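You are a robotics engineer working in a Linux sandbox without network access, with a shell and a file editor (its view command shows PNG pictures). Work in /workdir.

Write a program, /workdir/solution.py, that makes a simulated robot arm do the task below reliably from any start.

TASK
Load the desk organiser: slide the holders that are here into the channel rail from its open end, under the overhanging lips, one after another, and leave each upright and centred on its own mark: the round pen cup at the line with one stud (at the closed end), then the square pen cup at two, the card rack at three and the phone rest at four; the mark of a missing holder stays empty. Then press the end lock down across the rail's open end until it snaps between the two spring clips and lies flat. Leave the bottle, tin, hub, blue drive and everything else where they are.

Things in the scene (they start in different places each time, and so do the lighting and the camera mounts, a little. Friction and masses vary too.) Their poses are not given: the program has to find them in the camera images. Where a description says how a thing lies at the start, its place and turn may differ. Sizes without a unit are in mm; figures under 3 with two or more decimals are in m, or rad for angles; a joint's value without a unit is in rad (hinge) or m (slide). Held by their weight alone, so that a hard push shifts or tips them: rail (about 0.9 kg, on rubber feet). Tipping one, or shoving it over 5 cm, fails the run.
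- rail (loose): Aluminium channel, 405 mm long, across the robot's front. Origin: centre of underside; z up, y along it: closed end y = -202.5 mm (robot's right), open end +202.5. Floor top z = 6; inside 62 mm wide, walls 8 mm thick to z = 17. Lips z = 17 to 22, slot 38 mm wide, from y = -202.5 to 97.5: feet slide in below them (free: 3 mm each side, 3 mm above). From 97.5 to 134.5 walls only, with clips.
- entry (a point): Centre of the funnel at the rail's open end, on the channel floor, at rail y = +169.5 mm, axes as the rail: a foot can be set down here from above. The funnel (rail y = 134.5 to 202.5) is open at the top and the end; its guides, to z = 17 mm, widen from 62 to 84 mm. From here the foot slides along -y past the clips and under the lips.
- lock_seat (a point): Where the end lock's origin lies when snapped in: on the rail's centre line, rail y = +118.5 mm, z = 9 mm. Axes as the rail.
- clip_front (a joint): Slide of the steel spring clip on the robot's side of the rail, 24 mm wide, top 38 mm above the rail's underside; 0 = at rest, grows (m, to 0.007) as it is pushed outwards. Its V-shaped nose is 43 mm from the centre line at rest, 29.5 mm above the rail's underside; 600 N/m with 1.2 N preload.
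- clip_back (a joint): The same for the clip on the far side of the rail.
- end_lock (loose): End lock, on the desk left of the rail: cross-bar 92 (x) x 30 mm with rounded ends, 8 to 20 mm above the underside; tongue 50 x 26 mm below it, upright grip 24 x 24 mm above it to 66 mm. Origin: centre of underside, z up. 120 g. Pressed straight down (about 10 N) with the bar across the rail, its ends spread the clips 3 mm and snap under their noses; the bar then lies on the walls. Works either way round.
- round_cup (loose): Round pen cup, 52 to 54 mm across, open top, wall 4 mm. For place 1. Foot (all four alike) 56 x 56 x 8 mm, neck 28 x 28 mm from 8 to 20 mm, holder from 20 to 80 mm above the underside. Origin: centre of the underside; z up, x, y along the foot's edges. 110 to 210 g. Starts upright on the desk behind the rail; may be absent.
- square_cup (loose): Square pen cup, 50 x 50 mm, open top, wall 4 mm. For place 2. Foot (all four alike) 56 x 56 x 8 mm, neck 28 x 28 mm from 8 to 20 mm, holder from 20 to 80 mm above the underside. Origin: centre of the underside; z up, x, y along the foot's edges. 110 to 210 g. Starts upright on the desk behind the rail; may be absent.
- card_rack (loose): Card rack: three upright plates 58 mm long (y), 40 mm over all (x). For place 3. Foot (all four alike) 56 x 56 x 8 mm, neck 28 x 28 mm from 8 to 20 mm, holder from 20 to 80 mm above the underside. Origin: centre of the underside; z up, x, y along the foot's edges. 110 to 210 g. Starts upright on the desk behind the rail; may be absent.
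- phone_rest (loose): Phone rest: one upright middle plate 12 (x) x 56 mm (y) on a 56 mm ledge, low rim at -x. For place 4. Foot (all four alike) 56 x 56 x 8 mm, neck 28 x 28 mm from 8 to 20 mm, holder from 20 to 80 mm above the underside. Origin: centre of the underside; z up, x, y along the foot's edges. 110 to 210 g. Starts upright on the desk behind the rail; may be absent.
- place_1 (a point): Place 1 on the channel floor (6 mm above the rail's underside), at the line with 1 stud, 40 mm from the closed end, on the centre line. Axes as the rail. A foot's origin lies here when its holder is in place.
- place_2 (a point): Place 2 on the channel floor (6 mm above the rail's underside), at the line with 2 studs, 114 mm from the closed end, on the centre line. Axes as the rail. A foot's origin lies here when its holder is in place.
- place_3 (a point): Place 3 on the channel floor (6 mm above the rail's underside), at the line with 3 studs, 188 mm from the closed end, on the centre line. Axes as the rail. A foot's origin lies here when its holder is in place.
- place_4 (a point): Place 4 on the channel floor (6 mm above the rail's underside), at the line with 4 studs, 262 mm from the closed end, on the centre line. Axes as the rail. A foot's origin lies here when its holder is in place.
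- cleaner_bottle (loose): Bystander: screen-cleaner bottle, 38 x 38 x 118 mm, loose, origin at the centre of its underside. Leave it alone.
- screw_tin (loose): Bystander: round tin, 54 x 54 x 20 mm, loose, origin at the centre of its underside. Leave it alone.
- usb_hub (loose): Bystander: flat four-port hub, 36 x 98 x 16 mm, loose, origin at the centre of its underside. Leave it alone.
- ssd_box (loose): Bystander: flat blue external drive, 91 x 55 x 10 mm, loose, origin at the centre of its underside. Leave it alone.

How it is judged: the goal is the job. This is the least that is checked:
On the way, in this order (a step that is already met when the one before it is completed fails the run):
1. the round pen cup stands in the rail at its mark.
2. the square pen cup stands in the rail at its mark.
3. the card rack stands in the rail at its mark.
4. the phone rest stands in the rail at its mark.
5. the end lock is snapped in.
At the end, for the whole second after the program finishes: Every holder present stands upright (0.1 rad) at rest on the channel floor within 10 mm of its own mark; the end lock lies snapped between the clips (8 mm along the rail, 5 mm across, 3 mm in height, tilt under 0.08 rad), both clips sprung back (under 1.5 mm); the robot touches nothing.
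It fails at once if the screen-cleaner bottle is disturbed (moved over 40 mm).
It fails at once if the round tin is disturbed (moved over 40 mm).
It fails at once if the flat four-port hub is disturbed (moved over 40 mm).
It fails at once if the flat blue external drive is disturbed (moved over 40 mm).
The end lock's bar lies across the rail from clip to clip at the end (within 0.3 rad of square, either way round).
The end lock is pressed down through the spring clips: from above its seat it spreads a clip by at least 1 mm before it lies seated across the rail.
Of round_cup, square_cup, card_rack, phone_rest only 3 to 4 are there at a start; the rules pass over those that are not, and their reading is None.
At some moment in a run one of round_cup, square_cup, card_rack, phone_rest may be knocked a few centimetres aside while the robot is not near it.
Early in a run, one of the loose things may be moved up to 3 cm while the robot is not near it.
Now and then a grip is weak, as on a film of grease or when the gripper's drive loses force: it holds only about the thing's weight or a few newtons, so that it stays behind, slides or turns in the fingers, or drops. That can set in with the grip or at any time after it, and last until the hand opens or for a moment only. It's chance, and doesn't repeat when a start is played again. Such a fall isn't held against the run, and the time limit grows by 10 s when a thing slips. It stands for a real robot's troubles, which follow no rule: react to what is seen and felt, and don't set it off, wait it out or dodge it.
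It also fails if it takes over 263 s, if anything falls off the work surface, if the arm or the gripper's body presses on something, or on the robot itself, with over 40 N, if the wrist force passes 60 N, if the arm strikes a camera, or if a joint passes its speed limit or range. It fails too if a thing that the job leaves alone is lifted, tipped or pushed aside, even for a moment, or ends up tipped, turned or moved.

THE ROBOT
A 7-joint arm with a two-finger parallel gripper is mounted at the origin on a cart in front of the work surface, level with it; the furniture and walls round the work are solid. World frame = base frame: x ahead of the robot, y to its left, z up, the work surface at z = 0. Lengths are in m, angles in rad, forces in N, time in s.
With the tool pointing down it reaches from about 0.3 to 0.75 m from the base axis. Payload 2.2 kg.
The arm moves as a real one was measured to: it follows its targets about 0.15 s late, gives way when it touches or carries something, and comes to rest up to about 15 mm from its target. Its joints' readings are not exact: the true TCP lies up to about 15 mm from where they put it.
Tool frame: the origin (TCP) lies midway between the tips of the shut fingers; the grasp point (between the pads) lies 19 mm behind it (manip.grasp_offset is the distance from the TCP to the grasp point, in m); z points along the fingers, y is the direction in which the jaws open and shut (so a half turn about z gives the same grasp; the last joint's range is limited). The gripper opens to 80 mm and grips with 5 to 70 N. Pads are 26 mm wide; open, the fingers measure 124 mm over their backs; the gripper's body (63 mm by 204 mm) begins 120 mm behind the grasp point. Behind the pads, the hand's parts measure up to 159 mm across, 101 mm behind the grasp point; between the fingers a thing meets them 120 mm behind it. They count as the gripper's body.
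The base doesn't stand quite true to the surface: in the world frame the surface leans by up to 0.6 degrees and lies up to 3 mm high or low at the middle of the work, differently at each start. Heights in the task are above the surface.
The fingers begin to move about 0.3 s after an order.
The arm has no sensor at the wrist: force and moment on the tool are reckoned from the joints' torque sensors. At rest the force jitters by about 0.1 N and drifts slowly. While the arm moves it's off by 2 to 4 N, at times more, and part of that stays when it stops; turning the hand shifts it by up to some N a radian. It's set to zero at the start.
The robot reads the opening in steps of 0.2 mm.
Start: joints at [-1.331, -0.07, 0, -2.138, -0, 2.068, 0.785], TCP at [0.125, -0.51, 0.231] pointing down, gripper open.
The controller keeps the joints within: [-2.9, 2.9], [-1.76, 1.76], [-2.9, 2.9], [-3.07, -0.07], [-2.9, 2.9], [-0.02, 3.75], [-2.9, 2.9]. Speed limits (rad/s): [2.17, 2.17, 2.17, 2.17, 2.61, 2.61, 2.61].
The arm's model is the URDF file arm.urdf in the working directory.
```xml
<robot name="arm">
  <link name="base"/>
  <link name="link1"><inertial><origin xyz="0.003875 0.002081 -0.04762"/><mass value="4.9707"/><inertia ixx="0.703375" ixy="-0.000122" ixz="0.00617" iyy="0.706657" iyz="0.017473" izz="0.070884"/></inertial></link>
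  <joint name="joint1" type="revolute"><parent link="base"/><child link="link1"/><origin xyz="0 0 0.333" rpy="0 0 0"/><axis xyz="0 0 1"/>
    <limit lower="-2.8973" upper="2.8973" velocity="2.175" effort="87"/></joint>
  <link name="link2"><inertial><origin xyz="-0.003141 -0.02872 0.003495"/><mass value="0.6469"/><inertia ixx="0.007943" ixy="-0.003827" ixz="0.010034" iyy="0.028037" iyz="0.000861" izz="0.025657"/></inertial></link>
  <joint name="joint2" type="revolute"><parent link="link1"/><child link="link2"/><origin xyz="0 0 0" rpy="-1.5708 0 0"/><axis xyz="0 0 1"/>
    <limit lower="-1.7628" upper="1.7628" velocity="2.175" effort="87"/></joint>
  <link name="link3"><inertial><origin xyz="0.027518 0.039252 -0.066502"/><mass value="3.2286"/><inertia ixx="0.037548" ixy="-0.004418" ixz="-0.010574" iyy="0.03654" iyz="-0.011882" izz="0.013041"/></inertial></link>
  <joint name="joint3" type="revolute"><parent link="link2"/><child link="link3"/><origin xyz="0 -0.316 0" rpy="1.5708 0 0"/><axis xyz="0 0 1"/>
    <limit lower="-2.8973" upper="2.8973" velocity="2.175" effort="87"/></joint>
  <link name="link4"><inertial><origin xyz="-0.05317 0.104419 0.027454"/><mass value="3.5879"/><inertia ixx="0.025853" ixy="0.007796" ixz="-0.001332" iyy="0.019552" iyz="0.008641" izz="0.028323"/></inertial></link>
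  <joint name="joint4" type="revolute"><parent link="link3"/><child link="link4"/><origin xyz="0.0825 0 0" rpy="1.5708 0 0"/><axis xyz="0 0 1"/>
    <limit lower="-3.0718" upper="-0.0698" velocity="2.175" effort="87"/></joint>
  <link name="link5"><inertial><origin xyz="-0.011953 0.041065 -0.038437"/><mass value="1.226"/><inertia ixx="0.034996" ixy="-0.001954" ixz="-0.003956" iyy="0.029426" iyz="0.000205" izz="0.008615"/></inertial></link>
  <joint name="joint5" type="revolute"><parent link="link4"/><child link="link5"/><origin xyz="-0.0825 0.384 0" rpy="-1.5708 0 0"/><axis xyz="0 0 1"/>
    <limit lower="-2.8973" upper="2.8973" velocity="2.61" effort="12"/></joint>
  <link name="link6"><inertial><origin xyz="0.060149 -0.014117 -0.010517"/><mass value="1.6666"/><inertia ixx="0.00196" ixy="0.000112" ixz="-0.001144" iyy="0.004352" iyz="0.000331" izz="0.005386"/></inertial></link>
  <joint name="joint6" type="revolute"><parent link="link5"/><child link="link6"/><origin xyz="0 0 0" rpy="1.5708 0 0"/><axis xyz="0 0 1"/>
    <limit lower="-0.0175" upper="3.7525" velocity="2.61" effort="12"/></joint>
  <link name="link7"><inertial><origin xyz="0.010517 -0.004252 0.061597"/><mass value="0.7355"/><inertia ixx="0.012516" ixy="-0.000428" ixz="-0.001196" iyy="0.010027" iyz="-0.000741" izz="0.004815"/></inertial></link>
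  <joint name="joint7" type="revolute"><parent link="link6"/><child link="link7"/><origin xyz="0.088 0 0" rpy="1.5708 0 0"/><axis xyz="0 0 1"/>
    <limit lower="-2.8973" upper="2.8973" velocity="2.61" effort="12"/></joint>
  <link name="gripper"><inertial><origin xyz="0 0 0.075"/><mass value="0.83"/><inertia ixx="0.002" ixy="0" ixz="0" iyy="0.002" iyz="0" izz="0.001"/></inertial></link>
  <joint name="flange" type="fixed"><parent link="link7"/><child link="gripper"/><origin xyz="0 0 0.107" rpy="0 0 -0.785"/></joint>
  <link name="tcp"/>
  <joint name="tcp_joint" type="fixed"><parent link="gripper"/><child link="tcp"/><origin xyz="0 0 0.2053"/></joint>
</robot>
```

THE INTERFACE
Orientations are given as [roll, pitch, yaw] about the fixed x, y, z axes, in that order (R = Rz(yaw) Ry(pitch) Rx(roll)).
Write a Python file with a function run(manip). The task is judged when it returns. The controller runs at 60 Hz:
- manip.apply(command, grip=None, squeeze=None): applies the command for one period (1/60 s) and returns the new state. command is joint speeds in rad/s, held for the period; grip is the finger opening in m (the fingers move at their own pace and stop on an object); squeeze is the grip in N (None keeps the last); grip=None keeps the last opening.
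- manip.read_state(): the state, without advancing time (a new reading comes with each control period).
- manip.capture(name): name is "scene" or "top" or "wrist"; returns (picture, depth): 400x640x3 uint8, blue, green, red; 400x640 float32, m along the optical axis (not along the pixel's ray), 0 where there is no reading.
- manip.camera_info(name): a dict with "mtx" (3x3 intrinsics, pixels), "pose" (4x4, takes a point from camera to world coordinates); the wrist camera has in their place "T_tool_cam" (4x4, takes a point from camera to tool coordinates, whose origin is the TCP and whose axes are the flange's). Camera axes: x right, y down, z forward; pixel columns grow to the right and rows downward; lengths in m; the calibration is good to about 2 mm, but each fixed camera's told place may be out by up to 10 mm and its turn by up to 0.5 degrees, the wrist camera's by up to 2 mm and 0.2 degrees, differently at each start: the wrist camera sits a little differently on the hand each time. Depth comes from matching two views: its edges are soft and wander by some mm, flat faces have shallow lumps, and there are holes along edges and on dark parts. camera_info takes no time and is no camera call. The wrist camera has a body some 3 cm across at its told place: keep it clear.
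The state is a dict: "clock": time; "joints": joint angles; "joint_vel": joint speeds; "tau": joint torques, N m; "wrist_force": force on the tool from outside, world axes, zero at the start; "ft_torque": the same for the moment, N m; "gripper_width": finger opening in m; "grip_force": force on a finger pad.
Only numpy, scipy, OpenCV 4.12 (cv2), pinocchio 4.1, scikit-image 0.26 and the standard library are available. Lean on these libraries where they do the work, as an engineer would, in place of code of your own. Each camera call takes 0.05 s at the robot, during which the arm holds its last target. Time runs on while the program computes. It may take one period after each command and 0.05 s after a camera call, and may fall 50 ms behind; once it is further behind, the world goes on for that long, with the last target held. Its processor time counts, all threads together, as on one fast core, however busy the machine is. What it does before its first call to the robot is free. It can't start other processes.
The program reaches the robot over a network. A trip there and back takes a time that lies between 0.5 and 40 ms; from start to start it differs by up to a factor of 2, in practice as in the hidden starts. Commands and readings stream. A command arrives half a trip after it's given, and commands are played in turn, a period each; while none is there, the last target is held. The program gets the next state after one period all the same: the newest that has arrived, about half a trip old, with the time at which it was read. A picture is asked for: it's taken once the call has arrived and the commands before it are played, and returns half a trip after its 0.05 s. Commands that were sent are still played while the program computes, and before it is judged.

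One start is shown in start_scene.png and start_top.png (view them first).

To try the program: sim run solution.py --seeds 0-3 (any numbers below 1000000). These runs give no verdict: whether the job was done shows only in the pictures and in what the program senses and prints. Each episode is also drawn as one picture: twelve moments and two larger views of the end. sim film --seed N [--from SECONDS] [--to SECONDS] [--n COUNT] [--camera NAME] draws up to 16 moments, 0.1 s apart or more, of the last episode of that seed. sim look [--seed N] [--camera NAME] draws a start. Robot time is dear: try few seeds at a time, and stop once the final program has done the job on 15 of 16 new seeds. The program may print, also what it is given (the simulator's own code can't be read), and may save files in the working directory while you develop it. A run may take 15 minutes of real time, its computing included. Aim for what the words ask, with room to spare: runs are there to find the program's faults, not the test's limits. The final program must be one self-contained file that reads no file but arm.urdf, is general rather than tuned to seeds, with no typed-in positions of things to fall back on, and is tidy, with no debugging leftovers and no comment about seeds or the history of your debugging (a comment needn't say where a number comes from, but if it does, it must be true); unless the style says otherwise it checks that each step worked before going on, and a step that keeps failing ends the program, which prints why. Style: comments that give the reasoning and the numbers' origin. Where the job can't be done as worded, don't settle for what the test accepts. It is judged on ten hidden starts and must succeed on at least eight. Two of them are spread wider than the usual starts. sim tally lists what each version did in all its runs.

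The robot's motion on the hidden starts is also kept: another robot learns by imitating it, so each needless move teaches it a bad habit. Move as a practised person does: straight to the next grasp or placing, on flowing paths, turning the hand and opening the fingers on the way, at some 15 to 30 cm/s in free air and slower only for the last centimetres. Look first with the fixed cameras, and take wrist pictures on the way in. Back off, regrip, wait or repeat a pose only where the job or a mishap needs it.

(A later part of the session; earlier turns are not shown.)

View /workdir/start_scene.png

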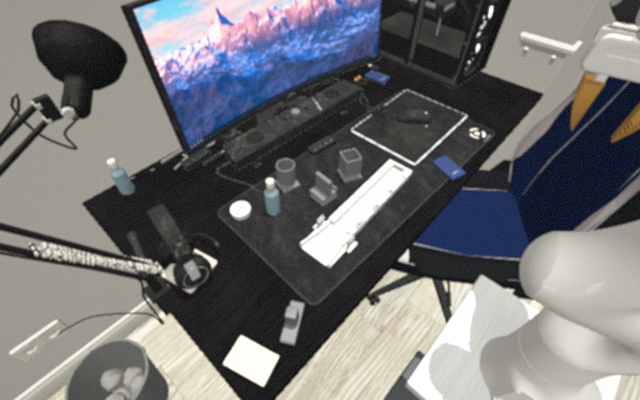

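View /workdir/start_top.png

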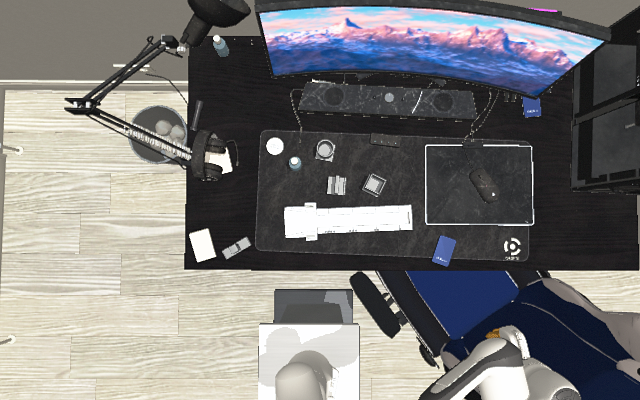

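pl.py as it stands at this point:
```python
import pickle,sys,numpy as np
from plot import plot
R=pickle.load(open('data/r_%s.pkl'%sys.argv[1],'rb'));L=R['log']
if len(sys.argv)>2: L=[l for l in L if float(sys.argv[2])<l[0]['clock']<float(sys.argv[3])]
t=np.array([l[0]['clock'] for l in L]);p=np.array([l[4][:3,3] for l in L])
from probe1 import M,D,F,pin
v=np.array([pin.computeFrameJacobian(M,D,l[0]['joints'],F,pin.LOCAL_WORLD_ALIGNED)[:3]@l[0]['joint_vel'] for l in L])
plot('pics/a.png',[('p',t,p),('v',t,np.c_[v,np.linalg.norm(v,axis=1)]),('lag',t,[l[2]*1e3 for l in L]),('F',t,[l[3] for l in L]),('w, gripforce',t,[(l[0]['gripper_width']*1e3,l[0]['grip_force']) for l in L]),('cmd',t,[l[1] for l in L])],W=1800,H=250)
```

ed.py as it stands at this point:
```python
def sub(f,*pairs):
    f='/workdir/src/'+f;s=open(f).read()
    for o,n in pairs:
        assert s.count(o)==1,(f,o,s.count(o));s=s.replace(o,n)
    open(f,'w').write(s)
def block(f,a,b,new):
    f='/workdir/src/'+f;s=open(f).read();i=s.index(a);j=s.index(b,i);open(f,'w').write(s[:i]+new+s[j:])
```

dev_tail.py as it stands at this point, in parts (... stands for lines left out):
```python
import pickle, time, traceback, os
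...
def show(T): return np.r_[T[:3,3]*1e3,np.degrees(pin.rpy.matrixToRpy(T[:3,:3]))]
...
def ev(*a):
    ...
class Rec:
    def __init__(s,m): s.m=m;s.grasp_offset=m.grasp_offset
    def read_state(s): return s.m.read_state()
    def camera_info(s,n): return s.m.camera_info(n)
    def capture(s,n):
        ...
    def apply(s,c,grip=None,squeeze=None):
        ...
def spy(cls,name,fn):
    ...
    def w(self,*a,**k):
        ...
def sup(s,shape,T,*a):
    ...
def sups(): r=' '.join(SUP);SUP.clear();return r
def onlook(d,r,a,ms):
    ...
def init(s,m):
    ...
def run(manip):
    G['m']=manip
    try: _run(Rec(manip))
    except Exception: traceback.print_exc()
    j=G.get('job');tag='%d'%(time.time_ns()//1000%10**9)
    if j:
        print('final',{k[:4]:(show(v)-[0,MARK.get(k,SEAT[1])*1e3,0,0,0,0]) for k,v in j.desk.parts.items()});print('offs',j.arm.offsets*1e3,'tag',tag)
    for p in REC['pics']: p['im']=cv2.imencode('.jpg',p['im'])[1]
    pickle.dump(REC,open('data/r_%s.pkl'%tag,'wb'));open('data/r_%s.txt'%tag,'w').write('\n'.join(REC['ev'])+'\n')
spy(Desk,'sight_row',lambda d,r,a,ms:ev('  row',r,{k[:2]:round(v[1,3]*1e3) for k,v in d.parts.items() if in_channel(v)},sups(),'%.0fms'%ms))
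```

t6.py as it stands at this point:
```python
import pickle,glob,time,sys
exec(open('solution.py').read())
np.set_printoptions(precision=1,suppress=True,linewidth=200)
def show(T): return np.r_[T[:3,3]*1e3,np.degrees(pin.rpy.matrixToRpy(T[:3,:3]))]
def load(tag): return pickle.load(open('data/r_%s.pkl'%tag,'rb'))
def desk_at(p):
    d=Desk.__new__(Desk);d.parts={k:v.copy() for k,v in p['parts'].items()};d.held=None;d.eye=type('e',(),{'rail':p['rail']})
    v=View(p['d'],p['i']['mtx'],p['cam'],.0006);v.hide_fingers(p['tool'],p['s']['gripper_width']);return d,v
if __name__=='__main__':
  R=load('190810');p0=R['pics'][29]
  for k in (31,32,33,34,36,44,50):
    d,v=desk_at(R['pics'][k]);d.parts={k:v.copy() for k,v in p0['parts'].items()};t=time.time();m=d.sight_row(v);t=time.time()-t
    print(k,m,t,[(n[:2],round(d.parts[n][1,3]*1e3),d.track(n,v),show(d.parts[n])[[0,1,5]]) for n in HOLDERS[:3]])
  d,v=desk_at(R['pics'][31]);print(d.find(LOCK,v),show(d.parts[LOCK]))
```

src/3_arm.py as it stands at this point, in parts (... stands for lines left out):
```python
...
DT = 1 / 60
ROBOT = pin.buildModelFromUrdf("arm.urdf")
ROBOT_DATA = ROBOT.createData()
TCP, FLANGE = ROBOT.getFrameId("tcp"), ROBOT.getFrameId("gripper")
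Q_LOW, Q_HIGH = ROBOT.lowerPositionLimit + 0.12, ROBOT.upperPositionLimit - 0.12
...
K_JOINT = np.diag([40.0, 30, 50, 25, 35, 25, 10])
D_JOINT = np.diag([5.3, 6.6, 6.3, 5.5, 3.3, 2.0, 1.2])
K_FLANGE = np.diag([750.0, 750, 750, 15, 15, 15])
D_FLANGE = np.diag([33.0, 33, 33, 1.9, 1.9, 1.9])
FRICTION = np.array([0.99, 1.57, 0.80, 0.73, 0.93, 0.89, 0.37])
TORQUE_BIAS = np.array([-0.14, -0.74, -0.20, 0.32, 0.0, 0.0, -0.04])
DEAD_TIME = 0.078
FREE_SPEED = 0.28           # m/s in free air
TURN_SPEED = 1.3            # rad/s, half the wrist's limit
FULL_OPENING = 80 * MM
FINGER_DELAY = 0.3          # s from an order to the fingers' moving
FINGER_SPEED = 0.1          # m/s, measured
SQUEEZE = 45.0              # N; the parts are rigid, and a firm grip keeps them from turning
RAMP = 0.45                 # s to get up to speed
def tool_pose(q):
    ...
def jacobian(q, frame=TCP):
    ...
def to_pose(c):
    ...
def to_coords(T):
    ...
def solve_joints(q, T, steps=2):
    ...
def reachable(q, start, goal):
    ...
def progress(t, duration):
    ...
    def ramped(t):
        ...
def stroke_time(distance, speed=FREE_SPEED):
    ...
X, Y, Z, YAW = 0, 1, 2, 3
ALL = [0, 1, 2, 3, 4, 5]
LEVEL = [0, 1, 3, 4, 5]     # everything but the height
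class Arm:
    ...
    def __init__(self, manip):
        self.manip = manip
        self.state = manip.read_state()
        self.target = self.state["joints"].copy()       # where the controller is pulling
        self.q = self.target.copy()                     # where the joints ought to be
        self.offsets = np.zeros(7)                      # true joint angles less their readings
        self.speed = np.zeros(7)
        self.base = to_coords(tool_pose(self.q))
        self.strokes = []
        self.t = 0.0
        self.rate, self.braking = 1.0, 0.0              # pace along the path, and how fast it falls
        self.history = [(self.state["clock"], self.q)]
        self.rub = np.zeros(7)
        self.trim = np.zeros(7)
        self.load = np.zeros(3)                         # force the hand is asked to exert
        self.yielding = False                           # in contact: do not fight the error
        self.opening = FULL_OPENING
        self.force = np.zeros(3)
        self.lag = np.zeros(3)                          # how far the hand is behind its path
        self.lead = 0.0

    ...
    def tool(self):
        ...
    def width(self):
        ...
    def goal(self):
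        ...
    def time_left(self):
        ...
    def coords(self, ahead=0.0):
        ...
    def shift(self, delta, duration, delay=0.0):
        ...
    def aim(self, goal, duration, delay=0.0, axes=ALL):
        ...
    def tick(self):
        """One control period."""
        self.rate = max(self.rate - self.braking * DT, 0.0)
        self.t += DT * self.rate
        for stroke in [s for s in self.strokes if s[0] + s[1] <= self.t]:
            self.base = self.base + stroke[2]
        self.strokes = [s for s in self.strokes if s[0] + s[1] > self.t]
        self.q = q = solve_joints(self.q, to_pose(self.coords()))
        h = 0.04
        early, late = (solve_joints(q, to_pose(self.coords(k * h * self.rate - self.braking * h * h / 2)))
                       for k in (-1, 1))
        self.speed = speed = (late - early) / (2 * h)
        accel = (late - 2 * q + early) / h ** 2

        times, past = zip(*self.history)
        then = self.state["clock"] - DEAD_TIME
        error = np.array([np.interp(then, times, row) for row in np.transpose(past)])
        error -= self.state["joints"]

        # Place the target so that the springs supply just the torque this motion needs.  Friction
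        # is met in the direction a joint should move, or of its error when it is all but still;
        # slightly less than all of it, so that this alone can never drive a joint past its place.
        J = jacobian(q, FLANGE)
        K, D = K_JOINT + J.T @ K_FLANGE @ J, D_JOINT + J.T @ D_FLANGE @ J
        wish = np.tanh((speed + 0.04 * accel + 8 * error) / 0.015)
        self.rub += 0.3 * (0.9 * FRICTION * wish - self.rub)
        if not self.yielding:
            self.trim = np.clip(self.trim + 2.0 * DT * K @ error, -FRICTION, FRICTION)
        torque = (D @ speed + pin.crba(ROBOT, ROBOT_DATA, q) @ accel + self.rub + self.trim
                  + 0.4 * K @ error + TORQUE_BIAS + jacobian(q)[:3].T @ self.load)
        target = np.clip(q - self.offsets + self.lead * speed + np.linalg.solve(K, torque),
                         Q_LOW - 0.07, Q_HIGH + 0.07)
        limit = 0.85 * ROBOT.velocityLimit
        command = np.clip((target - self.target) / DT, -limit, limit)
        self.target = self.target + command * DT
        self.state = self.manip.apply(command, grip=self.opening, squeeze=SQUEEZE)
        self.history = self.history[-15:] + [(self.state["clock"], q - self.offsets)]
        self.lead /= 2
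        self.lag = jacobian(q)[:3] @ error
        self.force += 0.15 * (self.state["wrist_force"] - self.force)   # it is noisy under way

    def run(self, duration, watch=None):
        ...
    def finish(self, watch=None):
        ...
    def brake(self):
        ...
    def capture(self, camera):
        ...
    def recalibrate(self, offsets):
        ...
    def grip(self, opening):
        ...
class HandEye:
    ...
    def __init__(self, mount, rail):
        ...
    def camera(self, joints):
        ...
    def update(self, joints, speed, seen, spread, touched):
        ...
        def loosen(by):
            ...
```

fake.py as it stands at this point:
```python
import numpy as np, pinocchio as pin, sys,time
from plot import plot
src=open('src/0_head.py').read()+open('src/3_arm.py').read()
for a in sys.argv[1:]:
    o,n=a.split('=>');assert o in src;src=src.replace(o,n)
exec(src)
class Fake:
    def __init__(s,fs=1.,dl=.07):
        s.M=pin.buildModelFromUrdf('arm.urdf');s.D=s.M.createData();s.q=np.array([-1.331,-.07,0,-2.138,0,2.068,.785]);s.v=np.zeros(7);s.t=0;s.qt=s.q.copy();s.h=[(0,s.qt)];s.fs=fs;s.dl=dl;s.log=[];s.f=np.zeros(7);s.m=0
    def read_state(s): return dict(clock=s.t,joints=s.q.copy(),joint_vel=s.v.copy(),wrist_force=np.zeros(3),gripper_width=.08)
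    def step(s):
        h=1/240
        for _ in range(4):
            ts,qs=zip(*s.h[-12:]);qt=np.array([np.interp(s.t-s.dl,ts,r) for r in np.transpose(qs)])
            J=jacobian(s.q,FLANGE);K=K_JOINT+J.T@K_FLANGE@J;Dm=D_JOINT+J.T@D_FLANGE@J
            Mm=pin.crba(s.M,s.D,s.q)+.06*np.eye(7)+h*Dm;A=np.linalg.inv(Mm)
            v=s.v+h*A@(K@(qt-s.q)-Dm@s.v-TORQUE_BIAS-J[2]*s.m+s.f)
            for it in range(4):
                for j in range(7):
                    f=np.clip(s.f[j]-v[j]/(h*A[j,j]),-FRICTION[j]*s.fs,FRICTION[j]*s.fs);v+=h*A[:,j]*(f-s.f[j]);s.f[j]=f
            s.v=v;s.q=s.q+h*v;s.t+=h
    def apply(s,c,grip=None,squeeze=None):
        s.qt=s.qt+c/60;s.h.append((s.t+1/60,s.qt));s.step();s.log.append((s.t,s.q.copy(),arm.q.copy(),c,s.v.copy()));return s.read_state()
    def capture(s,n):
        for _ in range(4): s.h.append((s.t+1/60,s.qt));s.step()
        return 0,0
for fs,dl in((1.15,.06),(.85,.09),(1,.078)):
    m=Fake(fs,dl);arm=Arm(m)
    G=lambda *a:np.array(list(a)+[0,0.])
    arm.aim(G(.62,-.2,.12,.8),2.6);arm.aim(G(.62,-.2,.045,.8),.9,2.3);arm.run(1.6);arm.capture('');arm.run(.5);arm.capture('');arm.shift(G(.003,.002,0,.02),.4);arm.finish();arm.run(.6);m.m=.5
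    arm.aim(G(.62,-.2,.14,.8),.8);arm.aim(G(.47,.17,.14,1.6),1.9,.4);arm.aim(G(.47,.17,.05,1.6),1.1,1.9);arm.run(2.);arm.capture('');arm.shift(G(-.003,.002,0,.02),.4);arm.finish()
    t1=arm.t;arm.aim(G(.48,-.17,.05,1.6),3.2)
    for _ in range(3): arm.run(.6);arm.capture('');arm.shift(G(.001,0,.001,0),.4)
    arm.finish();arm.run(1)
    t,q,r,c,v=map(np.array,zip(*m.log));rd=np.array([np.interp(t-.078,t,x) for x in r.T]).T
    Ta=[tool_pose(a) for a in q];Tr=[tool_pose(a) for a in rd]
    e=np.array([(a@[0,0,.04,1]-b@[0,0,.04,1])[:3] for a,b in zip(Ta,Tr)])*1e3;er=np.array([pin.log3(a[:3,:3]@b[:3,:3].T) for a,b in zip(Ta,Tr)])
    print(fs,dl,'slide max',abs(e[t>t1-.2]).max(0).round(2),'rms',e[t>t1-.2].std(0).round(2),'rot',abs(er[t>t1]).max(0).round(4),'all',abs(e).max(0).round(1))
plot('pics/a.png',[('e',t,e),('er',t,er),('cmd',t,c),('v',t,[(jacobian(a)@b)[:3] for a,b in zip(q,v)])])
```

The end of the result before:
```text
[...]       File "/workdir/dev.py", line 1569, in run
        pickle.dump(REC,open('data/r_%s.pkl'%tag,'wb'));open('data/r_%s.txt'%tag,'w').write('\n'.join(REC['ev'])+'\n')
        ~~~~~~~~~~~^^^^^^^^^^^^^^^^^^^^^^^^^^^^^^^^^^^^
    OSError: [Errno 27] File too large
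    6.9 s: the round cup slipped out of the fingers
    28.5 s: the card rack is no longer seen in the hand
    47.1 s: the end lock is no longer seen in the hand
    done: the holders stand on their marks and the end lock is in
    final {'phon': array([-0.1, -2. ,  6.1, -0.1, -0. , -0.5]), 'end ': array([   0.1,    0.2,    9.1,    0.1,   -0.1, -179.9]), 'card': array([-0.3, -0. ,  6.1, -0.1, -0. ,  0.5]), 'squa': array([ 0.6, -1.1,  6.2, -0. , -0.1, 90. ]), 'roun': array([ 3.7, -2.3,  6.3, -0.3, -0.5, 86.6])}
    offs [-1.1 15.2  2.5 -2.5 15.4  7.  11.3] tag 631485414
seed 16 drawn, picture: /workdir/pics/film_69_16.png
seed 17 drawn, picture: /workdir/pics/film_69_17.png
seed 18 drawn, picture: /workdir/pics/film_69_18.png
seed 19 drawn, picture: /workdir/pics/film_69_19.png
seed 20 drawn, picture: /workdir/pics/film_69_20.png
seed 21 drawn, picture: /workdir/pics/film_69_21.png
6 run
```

```bash
cd /workdir; python3 - <<'E'
s=open('dev_tail.py').read()
s=s.replace("p['im']=cv2.imencode('.jpg',p['im'])[1]","p['im']=cv2.imencode('.jpg',p['im'])[1];p['d']=cv2.imencode('.png',np.clip(p['d']*1e4,0,65535).astype('u2'))[1]")
s=s.replace("pickle.dump(REC,open('data/r_%s.pkl'%tag,'wb'));open('data/r_%s.txt'%tag,'w').write('\\n'.join(REC['ev'])+'\\n')","open('data/r_%s.txt'%tag,'w').write('\\n'.join(REC['ev'])+'\\n');pickle.dump(REC,open('data/r_%s.pkl'%tag,'wb'))")
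open('dev_tail.py','w').write(s)
s=open('t6.py').read()
s=s.replace("def load(tag): return pickle.load(open('data/r_%s.pkl'%tag,'rb'))","""def load(tag):
    R=pickle.load(open('data/r_%s.pkl'%tag,'rb'))
    for p in R['pics']:
        if p['d'].dtype=='u1': p['d']=cv2.imdecode(p['d'],-1).astype('f4')/np.float32(1e4)
    return R""").replace("p['s']['gripper_width'])","p['s']['gripper_width'],.004)")
open('t6.py','w').write(s)
E
awk '$1>13 && $1<24.5' data/r_551831504.txt | cut -c1-250; echo; awk '$1>19 && $1<28' data/r_561764973.txt | grep -v "grasp\|travel"| cut -c1-250; sim film --seed 16 --from 13.5 --to 22 --n 12; sim film --seed 20 --from 29 --to 75 --n 16 --camera wrist
```

```text
14.12 MISHAP in look the card rack is no longer seen in the hand
17.48  look#15 rail [516.1 -76.9   2.8  -0.3   0.1  -1. ] rail:536/0.99 card:72/0.12 card:75/0.11 card:74/0.11 rail:600/0.99 18ms
17.48   row [] {'sq': -88}  3ms
17.64   find card rack False [ 16.4 128.3   3.5  -0.   -0.  175.6] card:61/0.12 card:187/0.44 card:142/0.62 card:151/0.28 card:155/0.22 card:134/0.30 card:183/0.29 139ms
17.71   row [] {'sq': -88} rail:821/0.93 12ms
17.88   find card rack True [114.2   2.1  35.8  98.  -77.7 168.8] card:173/0.14 card:202/0.86 card:222/0.85 card:190/0.46 card:179/0.32 card:203/0.87 card:271/0.87 143ms
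17.88   grasp card rack yaw 81 open 80 interim 1 lean 0.82 13ms
17.88   travel [(0.0, np.float64(1.07), [103.0, -79.0, 0.0]), (np.float64(0.43), np.float64(0.64), [0.0, 0.0, -63.0])] 1ms
18.32  look#17 rail [516.  -76.6   2.8  -0.3   0.1  -1. ] rail:602/0.98 22ms
18.32   track card rack False [114.2   2.1  35.8  98.  -77.7 168.8] card:204/0.76 3ms
18.73  look#18 rail [516.1 -76.5   3.   -0.3   0.1  -1. ] rail:551/0.96 25ms
18.73   track card rack False [114.2   2.1  35.8  98.  -77.7 168.8] card:376/0.72 3ms
19.02  look#19 rail [515.8 -76.3   3.6  -0.3   0.1  -1. ] rail:539/0.97 20ms
19.02   track card rack True [112.6   0.4  37.7  92.8 -79.  169.7] card:421/0.79 6ms
19.02 MISHAP in choose_grasp there is no room to take hold of the card rack
19.02 MISHAP in pick there is no room to take hold of the card rack
19.83  look#20 rail [515.9 -76.2   3.5  -0.3   0.1  -0.9] rail:555/0.93 17ms
19.83   row [] {'sq': -88}  4ms
20.02   find card rack True [ 70.7  57.2  27.3   0.4 -79.2 172.2] card:387/0.74 card:565/0.94 card:574/0.95 card:310/0.67 card:311/0.69 card:101/0.38 card:190/0.58 163ms
20.02   grasp card rack yaw 172 open 80 interim 1 lean 0.48 15ms
20.02   travel [(0.0, np.float64(1.67), [1.0, -1.0, 0.0]), (np.float64(0.67), np.float64(1.0), [0.0, 0.0, -70.0])] 0ms
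20.98  look#21 rail [515.3 -75.6   3.5  -0.3   0.1  -0.8] rail:510/0.94 23ms
20.98   track card rack True [ 69.   58.1  27.2  -2.1 -80.  175.1] card:527/0.89 5ms
20.98   grasp card rack yaw 172 open 80 interim 1 lean 0.49 8ms
21.48  look#22 rail [513.9 -74.8   4.2  -0.2   0.2  -0.7] rail:807/0.97 24ms
21.48   track card rack True [ 69.9  57.8  26.2  -3.  -80.1 175.9] card:402/0.99 4ms
21.48   grasp card rack yaw 172 open 80 interim 1 lean 0.49 4ms
21.81 MISHAP in pick the hand met something on the way down
22.95  look#23 rail [513.9 -75.    4.2  -0.2   0.2  -0.8] rail:834/0.97 21ms
22.95   row [] {'sq': -88}  3ms
23.12   find card rack True [ 70.9  58.3  27.4   0.6 -79.4 171.7] card:406/0.98 card:406/0.98 card:409/0.98 card:195/0.68 card:242/0.66 card:278/0.52 card:122/0.65 150ms
23.12   grasp card rack yaw 171 open 80 interim 1 lean 0.49 11ms
23.12   travel [(0.0, 0.3, [3.0, -1.0, 0.0]), (0.0, np.float64(0.67), [0.0, 0.0, -70.0])] 0ms
23.56  look#24 rail [511.  -75.1   4.2  -0.2   0.2  -0.8] rail:833/0.97 24ms
23.56   track card rack True [ 71.4  57.9  24.2   1.8 -80.  170.6] card:429/0.95 3ms
23.56   grasp card rack yaw 171 open 80 interim 1 lean 0.49 7ms
23.68  look#25 rail [511.7 -75.6   4.1  -0.2   0.2  -0.8] rail:832/0.97 24ms
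23.68   track card rack True [ 71.8  58.6  24.8  -0.7 -79.7 172.6] card:402/0.99 5ms
23.68   grasp card rack yaw 171 open 80 interim 1 lean 0.49 8ms
23.99 MISHAP in pick the hand met something on the way down

19.76 PICKED phone rest w 9.8
20.16 MISHAP in look the phone rest is no longer seen in the hand
22.41  look#24 rail [ 499.1 -134.2    2.4    0.1   -0.4   -5.8] rail:551/0.99 phon:268/0.77 phon:257/0.74 phon:92/0.53 rail:503/0.99 21ms
22.41   track phone rest True [152.9 119.3  -0.5   0.1   0.1 176.5] phon:380/0.88 21ms
23.26 PICKED phone rest w 9.8
23.65  look#25 rail [ 499.1 -134.3    2.4    0.1   -0.4   -5.8] part [155.8 119.5  17.9  -0.2   0.2 176.3] hand [  0.    0.5  43.9 179.8   0.2 -90.1] rail:551/0.99 phon:283/0.83 24ms
24.46  look#26 rail [ 498.9 -133.8    2.1    0.1   -0.4   -5.8] part [ 26.4 170.3  59.5  -0.1   0.2 179.4] hand [ -0.    0.7  44.  179.8  -0.  -90.1] rail:185/0.99 phon:277/0.82 25ms
25.26 MISHAP in look the phone rest is no longer seen in the hand
26.57  look#28 rail [ 498.8 -133.6    2.     0.1   -0.4   -5.8] rail:81/0.99 phon:271/0.77 phon:273/0.79 phon:239/0.55 rail:225/0.99 16ms
26.57   row [] {'ph': 159, 'ca': -15, 'sq': -89}  4ms
26.57   track phone rest True [   0.4  158.8    5.9   -0.     0.  -180. ] phon:379/0.88 8ms
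27.43 PICKED phone rest w 9.8
27.71  look#29 rail [ 498.9 -133.7    2.1    0.1   -0.4   -5.7] part [   1.7  156.     6.     0.     0.1 -179.6] hand [ -0.4   0.4  43.3 180.   -0.  -90.4] rail:162/0.98 phon:281/0.83 30ms
picture: /workdir/pics/part_0_16.png
picture: /workdir/pics/part_1_20.png
```

View /workdir/pics/part_0_16.png

View /workdir/pics/part_1_20.png

```bash
cd /workdir; cat > t9.py <<'E'
from t6 import *
R=load('561764973');ims=[]
for k in (25,26,29):
    p=R['pics'][k];d,v=desk_at(p);v=View(p['d'],p['i']['mtx'],p['cam'],.0006);v.hide_fingers(p['tool'],p['s']['gripper_width'],.0015);T=d.at('phone rest');S=SHAPES['phone rest']
    probes=carry(T,S.probes);rays=v.camera[:3,3]-probes;f=((S.probe_normals@T[:3,:3].T)*rays).sum(1)>.15*np.linalg.norm(rays,axis=1)
    r,c,z,i=v.project(probes[f]);b=v.depth[r,c]-z;im=cv2.imdecode(p['im'],1);im[~v.usable]//=3;im=cv2.resize(im[150:350,240:440],None,fx=3,fy=3)
    for rr,cc,bb in zip(r,c,b):
        if v.usable[rr,cc] and bb>-.0048: cv2.circle(im,((cc-240)*3+1,(rr-150)*3+1),2,(0,0,255) if bb>.0048 else (0,255,0),-1)
    ims.append(im)
R=load('551831504')
cv2.imwrite('pics/a.png',np.vstack([np.hstack(ims),np.hstack([cv2.resize(cv2.imdecode(R['pics'][k]['im'],1),(600,375)) for k in (15,20,22)])]))
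E
python3 t9.py
```

View /workdir/pics/a.png

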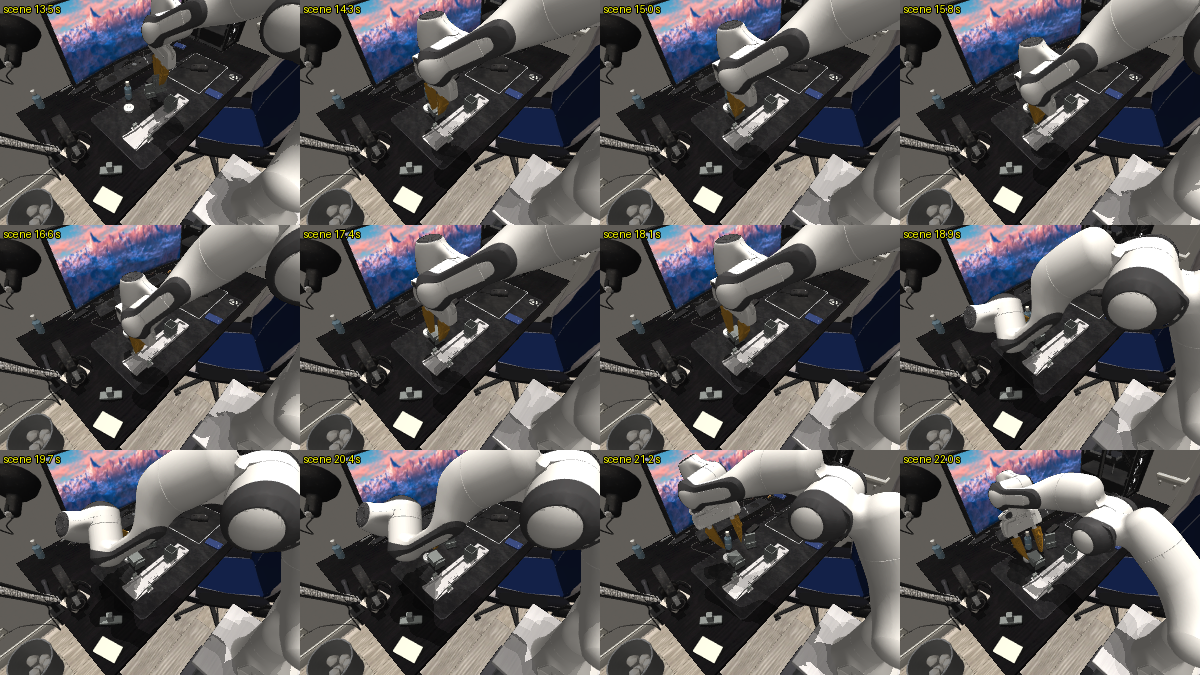

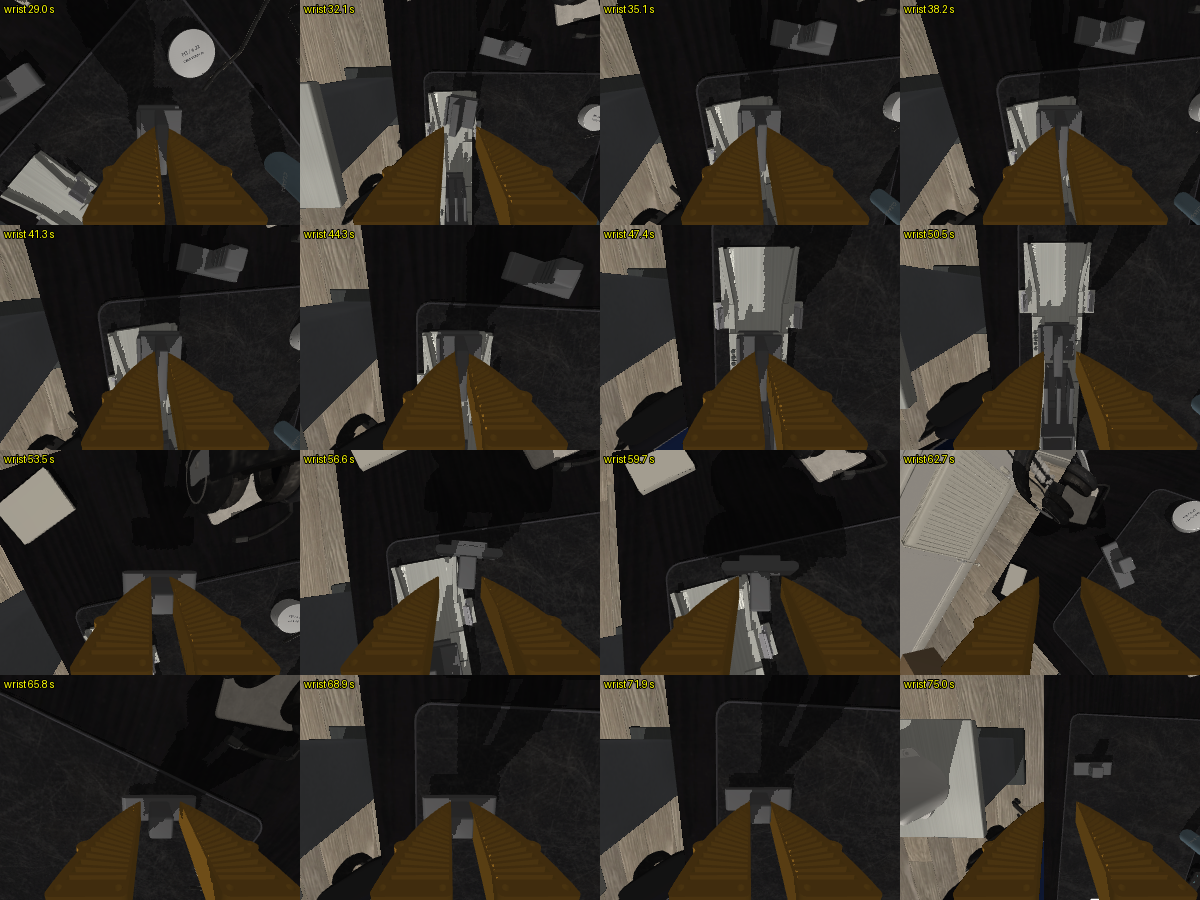

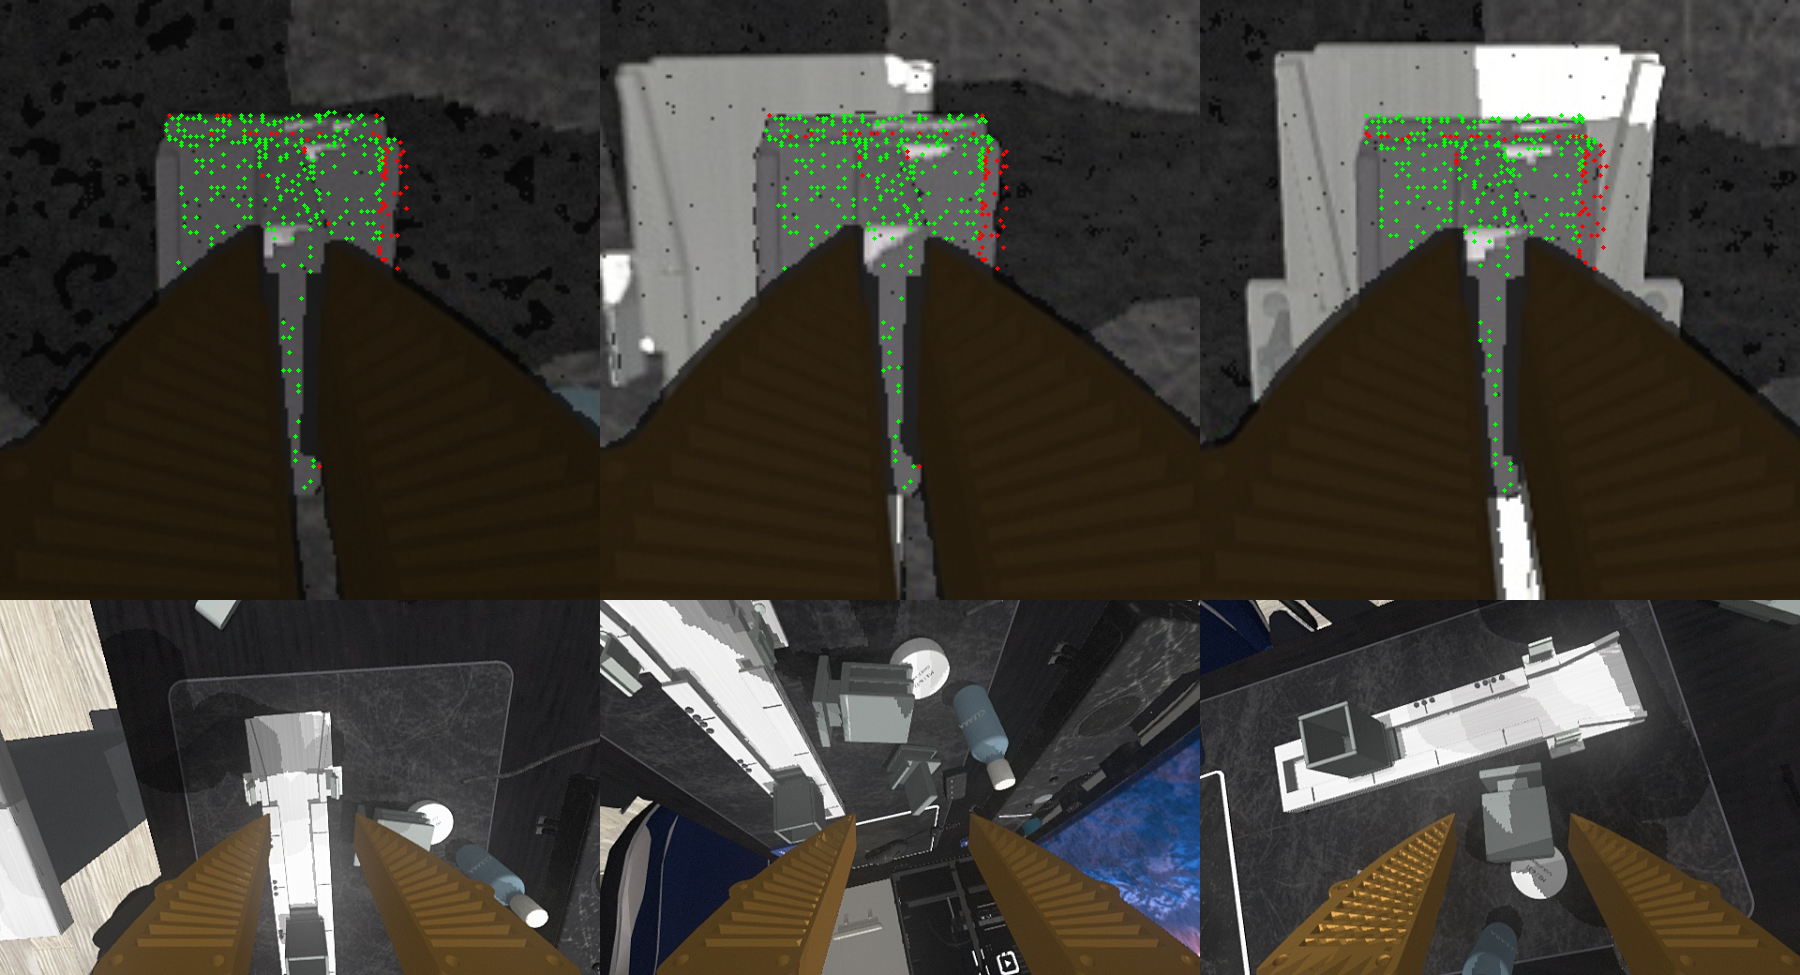

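```bash
cd /workdir; python3 pl.py 551831504 17 27; python3 - <<'E'
import pickle,numpy as np
np.set_printoptions(precision=2,suppress=True)
R=pickle.load(open('/workdir/data/r_551831504.pkl','rb'))
for l in R['log'][::15]:
    if 17.5<l[0]['clock']<24.5: print(round(l[0]['clock'],2),l[0]['joints'],l[4][:3,3]*1e3)
E
```

View /workdir/pics/a.png

```text
17.95 [ 0.09  0.03  0.   -2.19 -0.03  2.23 -0.6 ] [ 15.03 127.7  157.49]
18.2 [ 0.11  0.05  0.   -2.17 -0.1   2.23 -0.54] [ 21.04 125.49 157.39]
18.52 [ 0.2   0.2   0.   -2.01 -0.52  2.12 -0.17] [ 63.94  93.93 153.38]
18.82 [ 0.26  0.49  0.   -1.82 -0.91  1.99  0.16] [116.36  54.44 108.6 ]
19.14 [ 0.27  0.53  0.   -1.8  -0.93  1.97  0.18] [121.68  49.75  94.58]
19.39 [ 0.27  0.5   0.   -1.8  -0.92  1.95  0.16] [121.46  50.37 110.34]
19.64 [ 0.28  0.44  0.   -1.79 -0.9   1.9   0.1 ] [121.96  50.81 154.3 ]
20.14 [ 0.28  0.43  0.   -1.79 -0.89  1.9   0.09] [120.93  50.42 157.25]
20.39 [ 0.26  0.43  0.   -1.76 -0.83  1.9  -0.07] [121.28  50.68 157.49]
20.64 [ 0.19  0.45  0.   -1.66 -0.62  1.88 -0.56] [122.04  50.33 157.81]
20.89 [ 0.13  0.52  0.   -1.51 -0.41  1.79 -1.09] [121.87  50.74 156.04]
21.21 [ 0.04  0.68  0.   -1.26 -0.19  1.63 -1.67] [123.06  50.31 132.87]
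21.52 [-0.05  0.95  0.   -0.92 -0.01  1.39 -2.23] [113.39  51.64  85.52]
21.77 [-0.06  1.02  0.01 -0.78  0.01  1.34 -2.29] [128.34  50.5   86.24]
22.02 [-0.06  1.04  0.01 -0.84  0.01  1.39 -2.29] [119.93  51.57  56.5 ]
22.27 [-0.06  1.02  0.01 -0.84  0.02  1.39 -2.29] [122.6   51.39  61.76]
22.52 [-0.06  0.99  0.01 -0.77  0.02  1.28 -2.29] [119.62  51.37 110.76]
22.77 [-0.06  1.03  0.01 -0.6   0.02  1.15 -2.28] [118.62  51.28 155.35]
23.26 [-0.06  1.05  0.01 -0.56  0.02  1.13 -2.28] [118.91  51.41 155.47]
23.57 [-0.06  1.02  0.01 -0.69  0.02  1.25 -2.27] [135.1   51.23 134.31]
23.89 [-0.06  1.02  0.01 -0.8   0.01  1.34 -2.27] [123.11  50.88  80.61]
24.14 [-0.07  1.02  0.01 -0.84  0.02  1.37 -2.27] [122.82  51.45  72.7 ]
24.39 [-0.07  1.03  0.01 -0.85  0.02  1.4  -2.27] [122.71  50.42  56.66]
```

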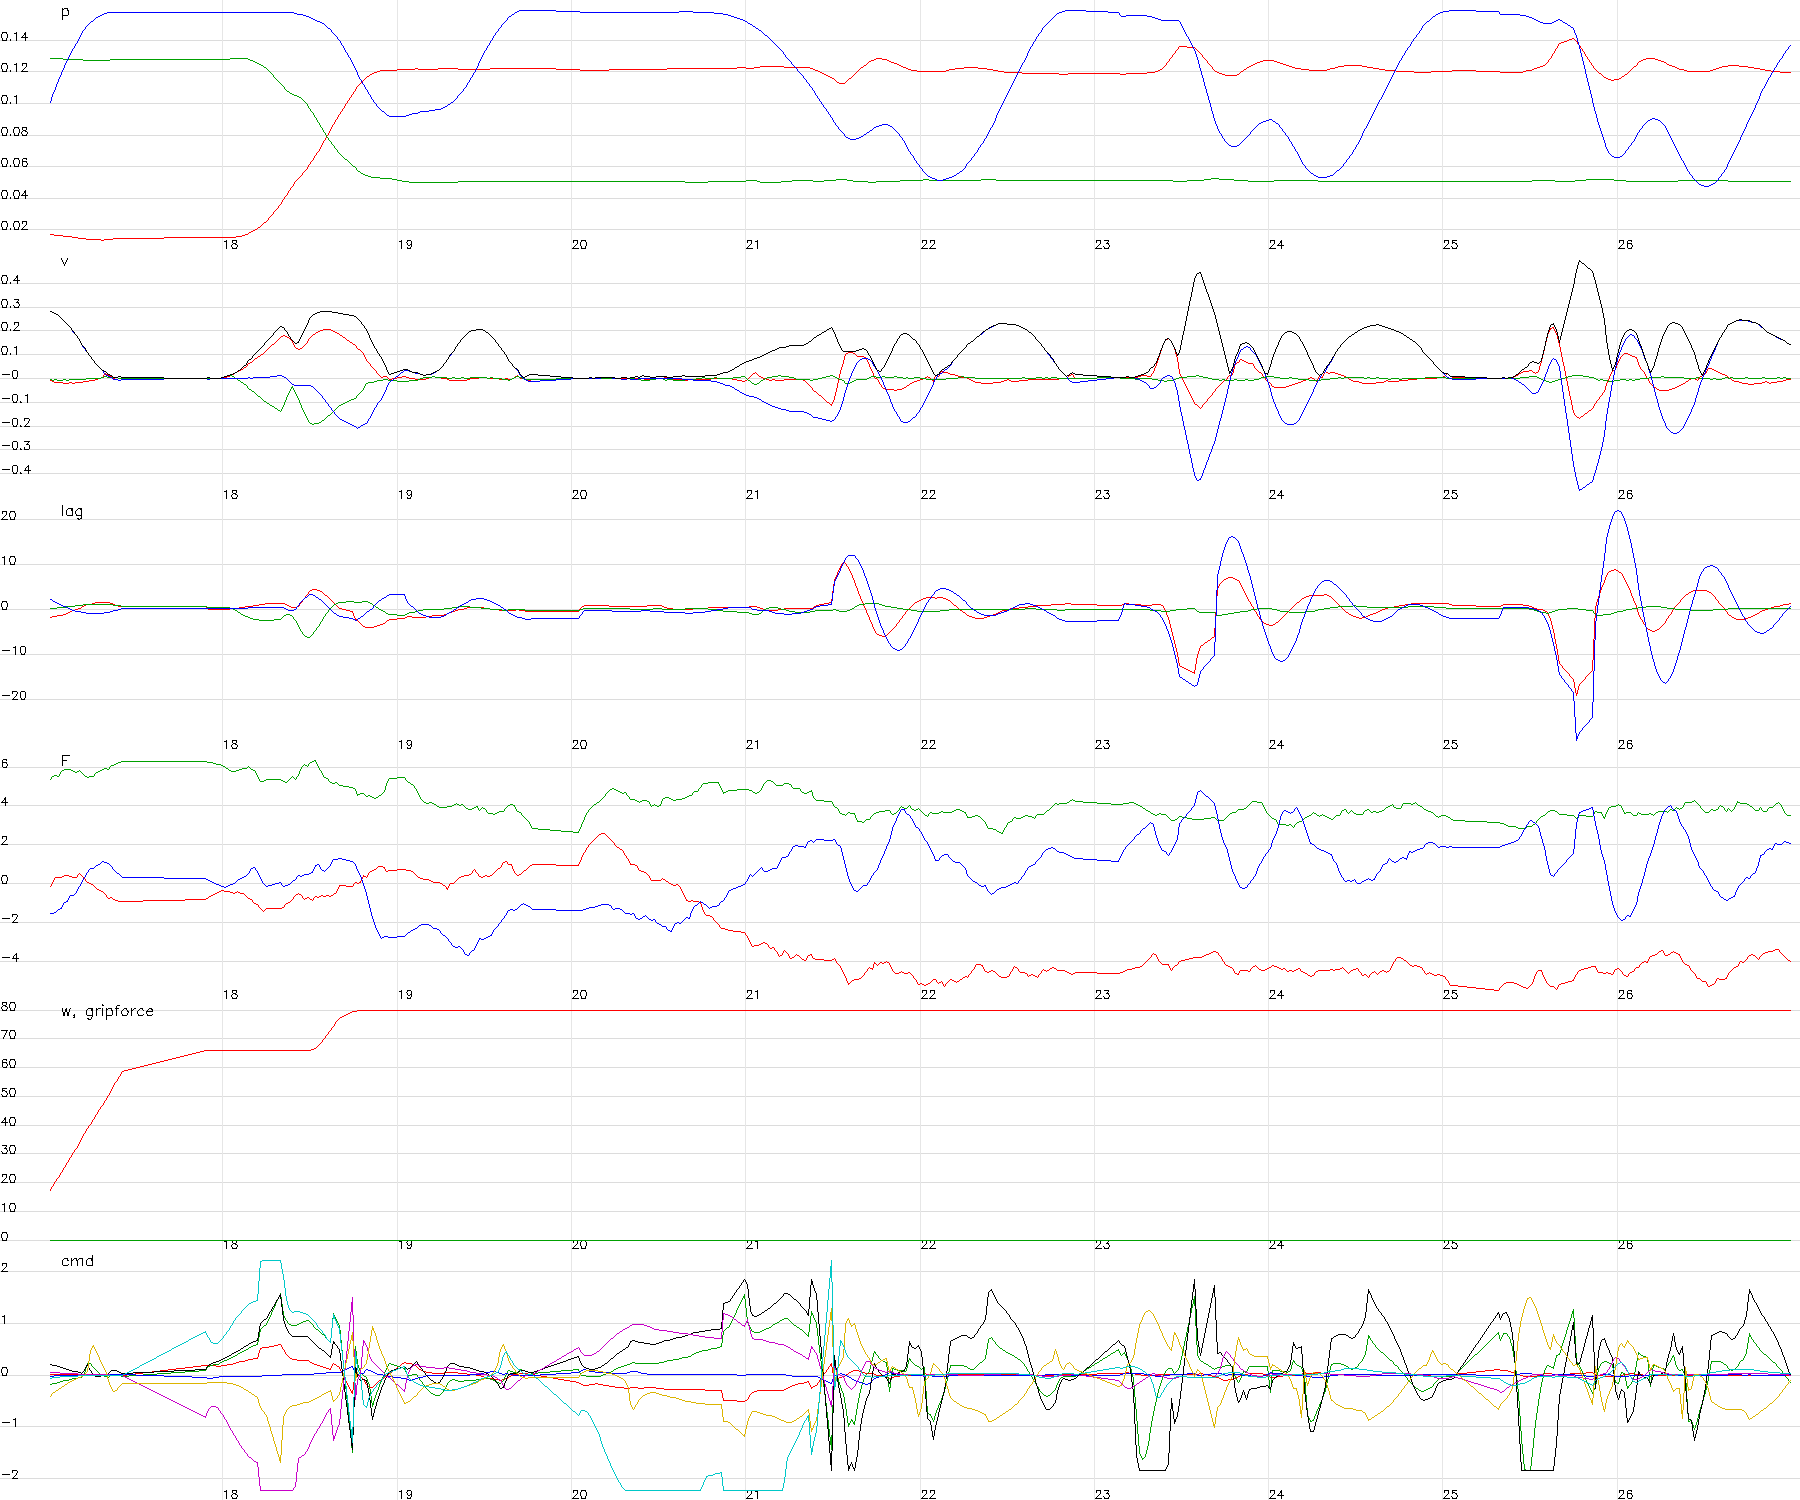

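```bash
cd /workdir; python3 - <<'E'
from ed import *
sub('3_arm.py',('''        times, past = zip(*self.history)
        then = self.state["clock"] - DEAD_TIME
        error = np.array([np.interp(then, times, row) for row in np.transpose(past)])
        error -= self.state["joints"]
''','''        # Readings are compared with what was wanted a dead time before them.
        times, past = zip(*self.history)
        wanted = [np.interp(self.state["clock"] - DEAD_TIME, times, row) for row in np.transpose(past)]
        error, drift = np.reshape(wanted, (2, 7)) - (self.state["joints"], self.state["joint_vel"])
'''),("0.4 * K @ error","0.4 * K @ (error + 0.1 * drift)"),("8 * error)","8 * (error + 0.0 * drift))"),
('[(self.state["clock"], self.q)]','[(self.state["clock"], np.r_[self.q, self.speed])]'),('[(self.state["clock"], q - self.offsets)]','[(self.state["clock"], np.r_[q - self.offsets, speed])]'))
s=open('fake.py').read()
s=s.replace("return 0,0","return 0,0").replace("G(.62,-.2","G(.72,-.25").replace("'all',abs(e).max(0).round(1))","'all',abs(e).max(0).round(1),e.std(0).round(2),'cmd rough',np.abs(np.diff(c,axis=0)).mean().round(4))")
open('fake.py','w').write(s)
E
for a in "0.1 * drift=>0.0 * drift" "0.1 * drift=>0.1 * drift" "0.1 * drift=>0.15 * drift" "0.0 * drift=>0.05 * drift" "0.4 * K=>0.2 * K"; do (echo "$a"; python3 fake.py "$a") > "/tmp/o_${a// /}" & done; wait; cat /tmp/o_*
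python3 - <<'E'
exec(open('/workdir/src/0_head.py').read()+open('/workdir/src/3_arm.py').read())
for r in (.7,.75,.78,.8):
    print(r,[solve_joints(np.array([0,.5,0,-1.5,0,2,0.]),to_pose(np.array([r,0,z,0,0,0])),20)[3].round(2) for z in (.04,.11,.16,.2)])
E
```

```text
0.0 * drift=>0.05 * drift
1.15 0.06 slide max [1.32 1.76 1.3 ] rms [0.37 0.76 0.5 ] rot [0.0016 0.0076 0.004 ] all [5.2 3.2 1.8] [1.3  1.07 0.68] cmd rough 0.018
0.85 0.09 slide max [0.68 1.68 1.17] rms [0.27 0.71 0.34] rot [0.0009 0.0018 0.003 ] all [3.7 2.6 3.8] [0.93 0.96 0.74] cmd rough 0.0211
1 0.078 slide max [0.67 1.39 0.95] rms [0.22 0.54 0.32] rot [0.0009 0.0049 0.0017] all [2.7 2.4 3.2] [0.59 0.66 0.58] cmd rough 0.0195
0.1 * drift=>0.0 * drift
1.15 0.06 slide max [1.28 1.75 1.76] rms [0.38 0.79 0.64] rot [0.0015 0.0075 0.0029] all [5.7 3.5 2.6] [1.37 1.11 0.8 ] cmd rough 0.0167
0.85 0.09 slide max [1.   1.64 0.61] rms [0.34 0.66 0.28] rot [0.0012 0.0034 0.0017] all [3.4 3.1 4.1] [0.98 1.01 0.86] cmd rough 0.0184
1 0.078 slide max [0.84 1.21 1.6 ] rms [0.35 0.48 0.48] rot [0.001  0.0052 0.0042] all [2.9 2.4 3.3] [0.67 0.72 0.76] cmd rough 0.0176
0.1 * drift=>0.1 * drift
1.15 0.06 slide max [1.27 1.76 1.31] rms [0.35 0.71 0.52] rot [0.0016 0.0077 0.0037] all [5.3 3.  1.8] [1.31 1.03 0.68] cmd rough 0.0175
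0.85 0.09 slide max [1.02 1.86 1.21] rms [0.3  0.76 0.38] rot [0.0006 0.0025 0.0015] all [3.7 2.7 3.9] [0.93 0.98 0.76] cmd rough 0.0192
1 0.078 slide max [0.68 1.42 0.99] rms [0.23 0.57 0.32] rot [0.001  0.0051 0.0018] all [2.7 2.4 3.2] [0.59 0.69 0.58] cmd rough 0.0182
0.1 * drift=>0.15 * drift
1.15 0.06 slide max [1.26 1.8  1.2 ] rms [0.34 0.69 0.48] rot [0.0017 0.0075 0.0035] all [5.1 2.9 1.6] [1.27 1.01 0.63] cmd rough 0.0187
0.85 0.09 slide max [0.93 2.03 1.23] rms [0.31 0.89 0.36] rot [0.0008 0.0024 0.002 ] all [4.  3.6 3.8] [0.95 1.07 0.74] cmd rough 0.0206
1 0.078 slide max [0.68 1.63 0.87] rms [0.23 0.62 0.31] rot [0.0008 0.0048 0.0014] all [2.7 3.  3.1] [0.6  0.74 0.56] cmd rough 0.0191
0.4 * K=>0.2 * K
1.15 0.06 slide max [1.43 1.77 1.6 ] rms [0.41 0.77 0.65] rot [0.0019 0.0083 0.0038] all [5.9 3.9 1.9] [1.5  1.19 0.78] cmd rough 0.0169
0.85 0.09 slide max [0.95 1.54 1.19] rms [0.31 0.74 0.41] rot [0.0008 0.0022 0.0016] all [3.5 3.1 4.1] [1.03 1.03 0.81] cmd rough 0.018
1 0.078 slide max [0.78 1.12 1.13] rms [0.26 0.48 0.37] rot [0.001  0.0057 0.0021] all [2.9 2.2 3.2] [0.63 0.6  0.63] cmd rough 0.0175
0.7 [np.float64(-1.58), np.float64(-1.54), np.float64(-1.49), np.float64(-1.43)]
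0.75 [np.float64(-1.27), np.float64(-1.23), np.float64(-1.16), np.float64(-1.08)]
0.78 [np.float64(-1.02), np.float64(-0.96), np.float64(-0.86), np.float64(-0.69)]
0.8 [np.float64(-0.75), np.float64(-0.61), np.float64(-0.62), np.float64(-0.48)]
```

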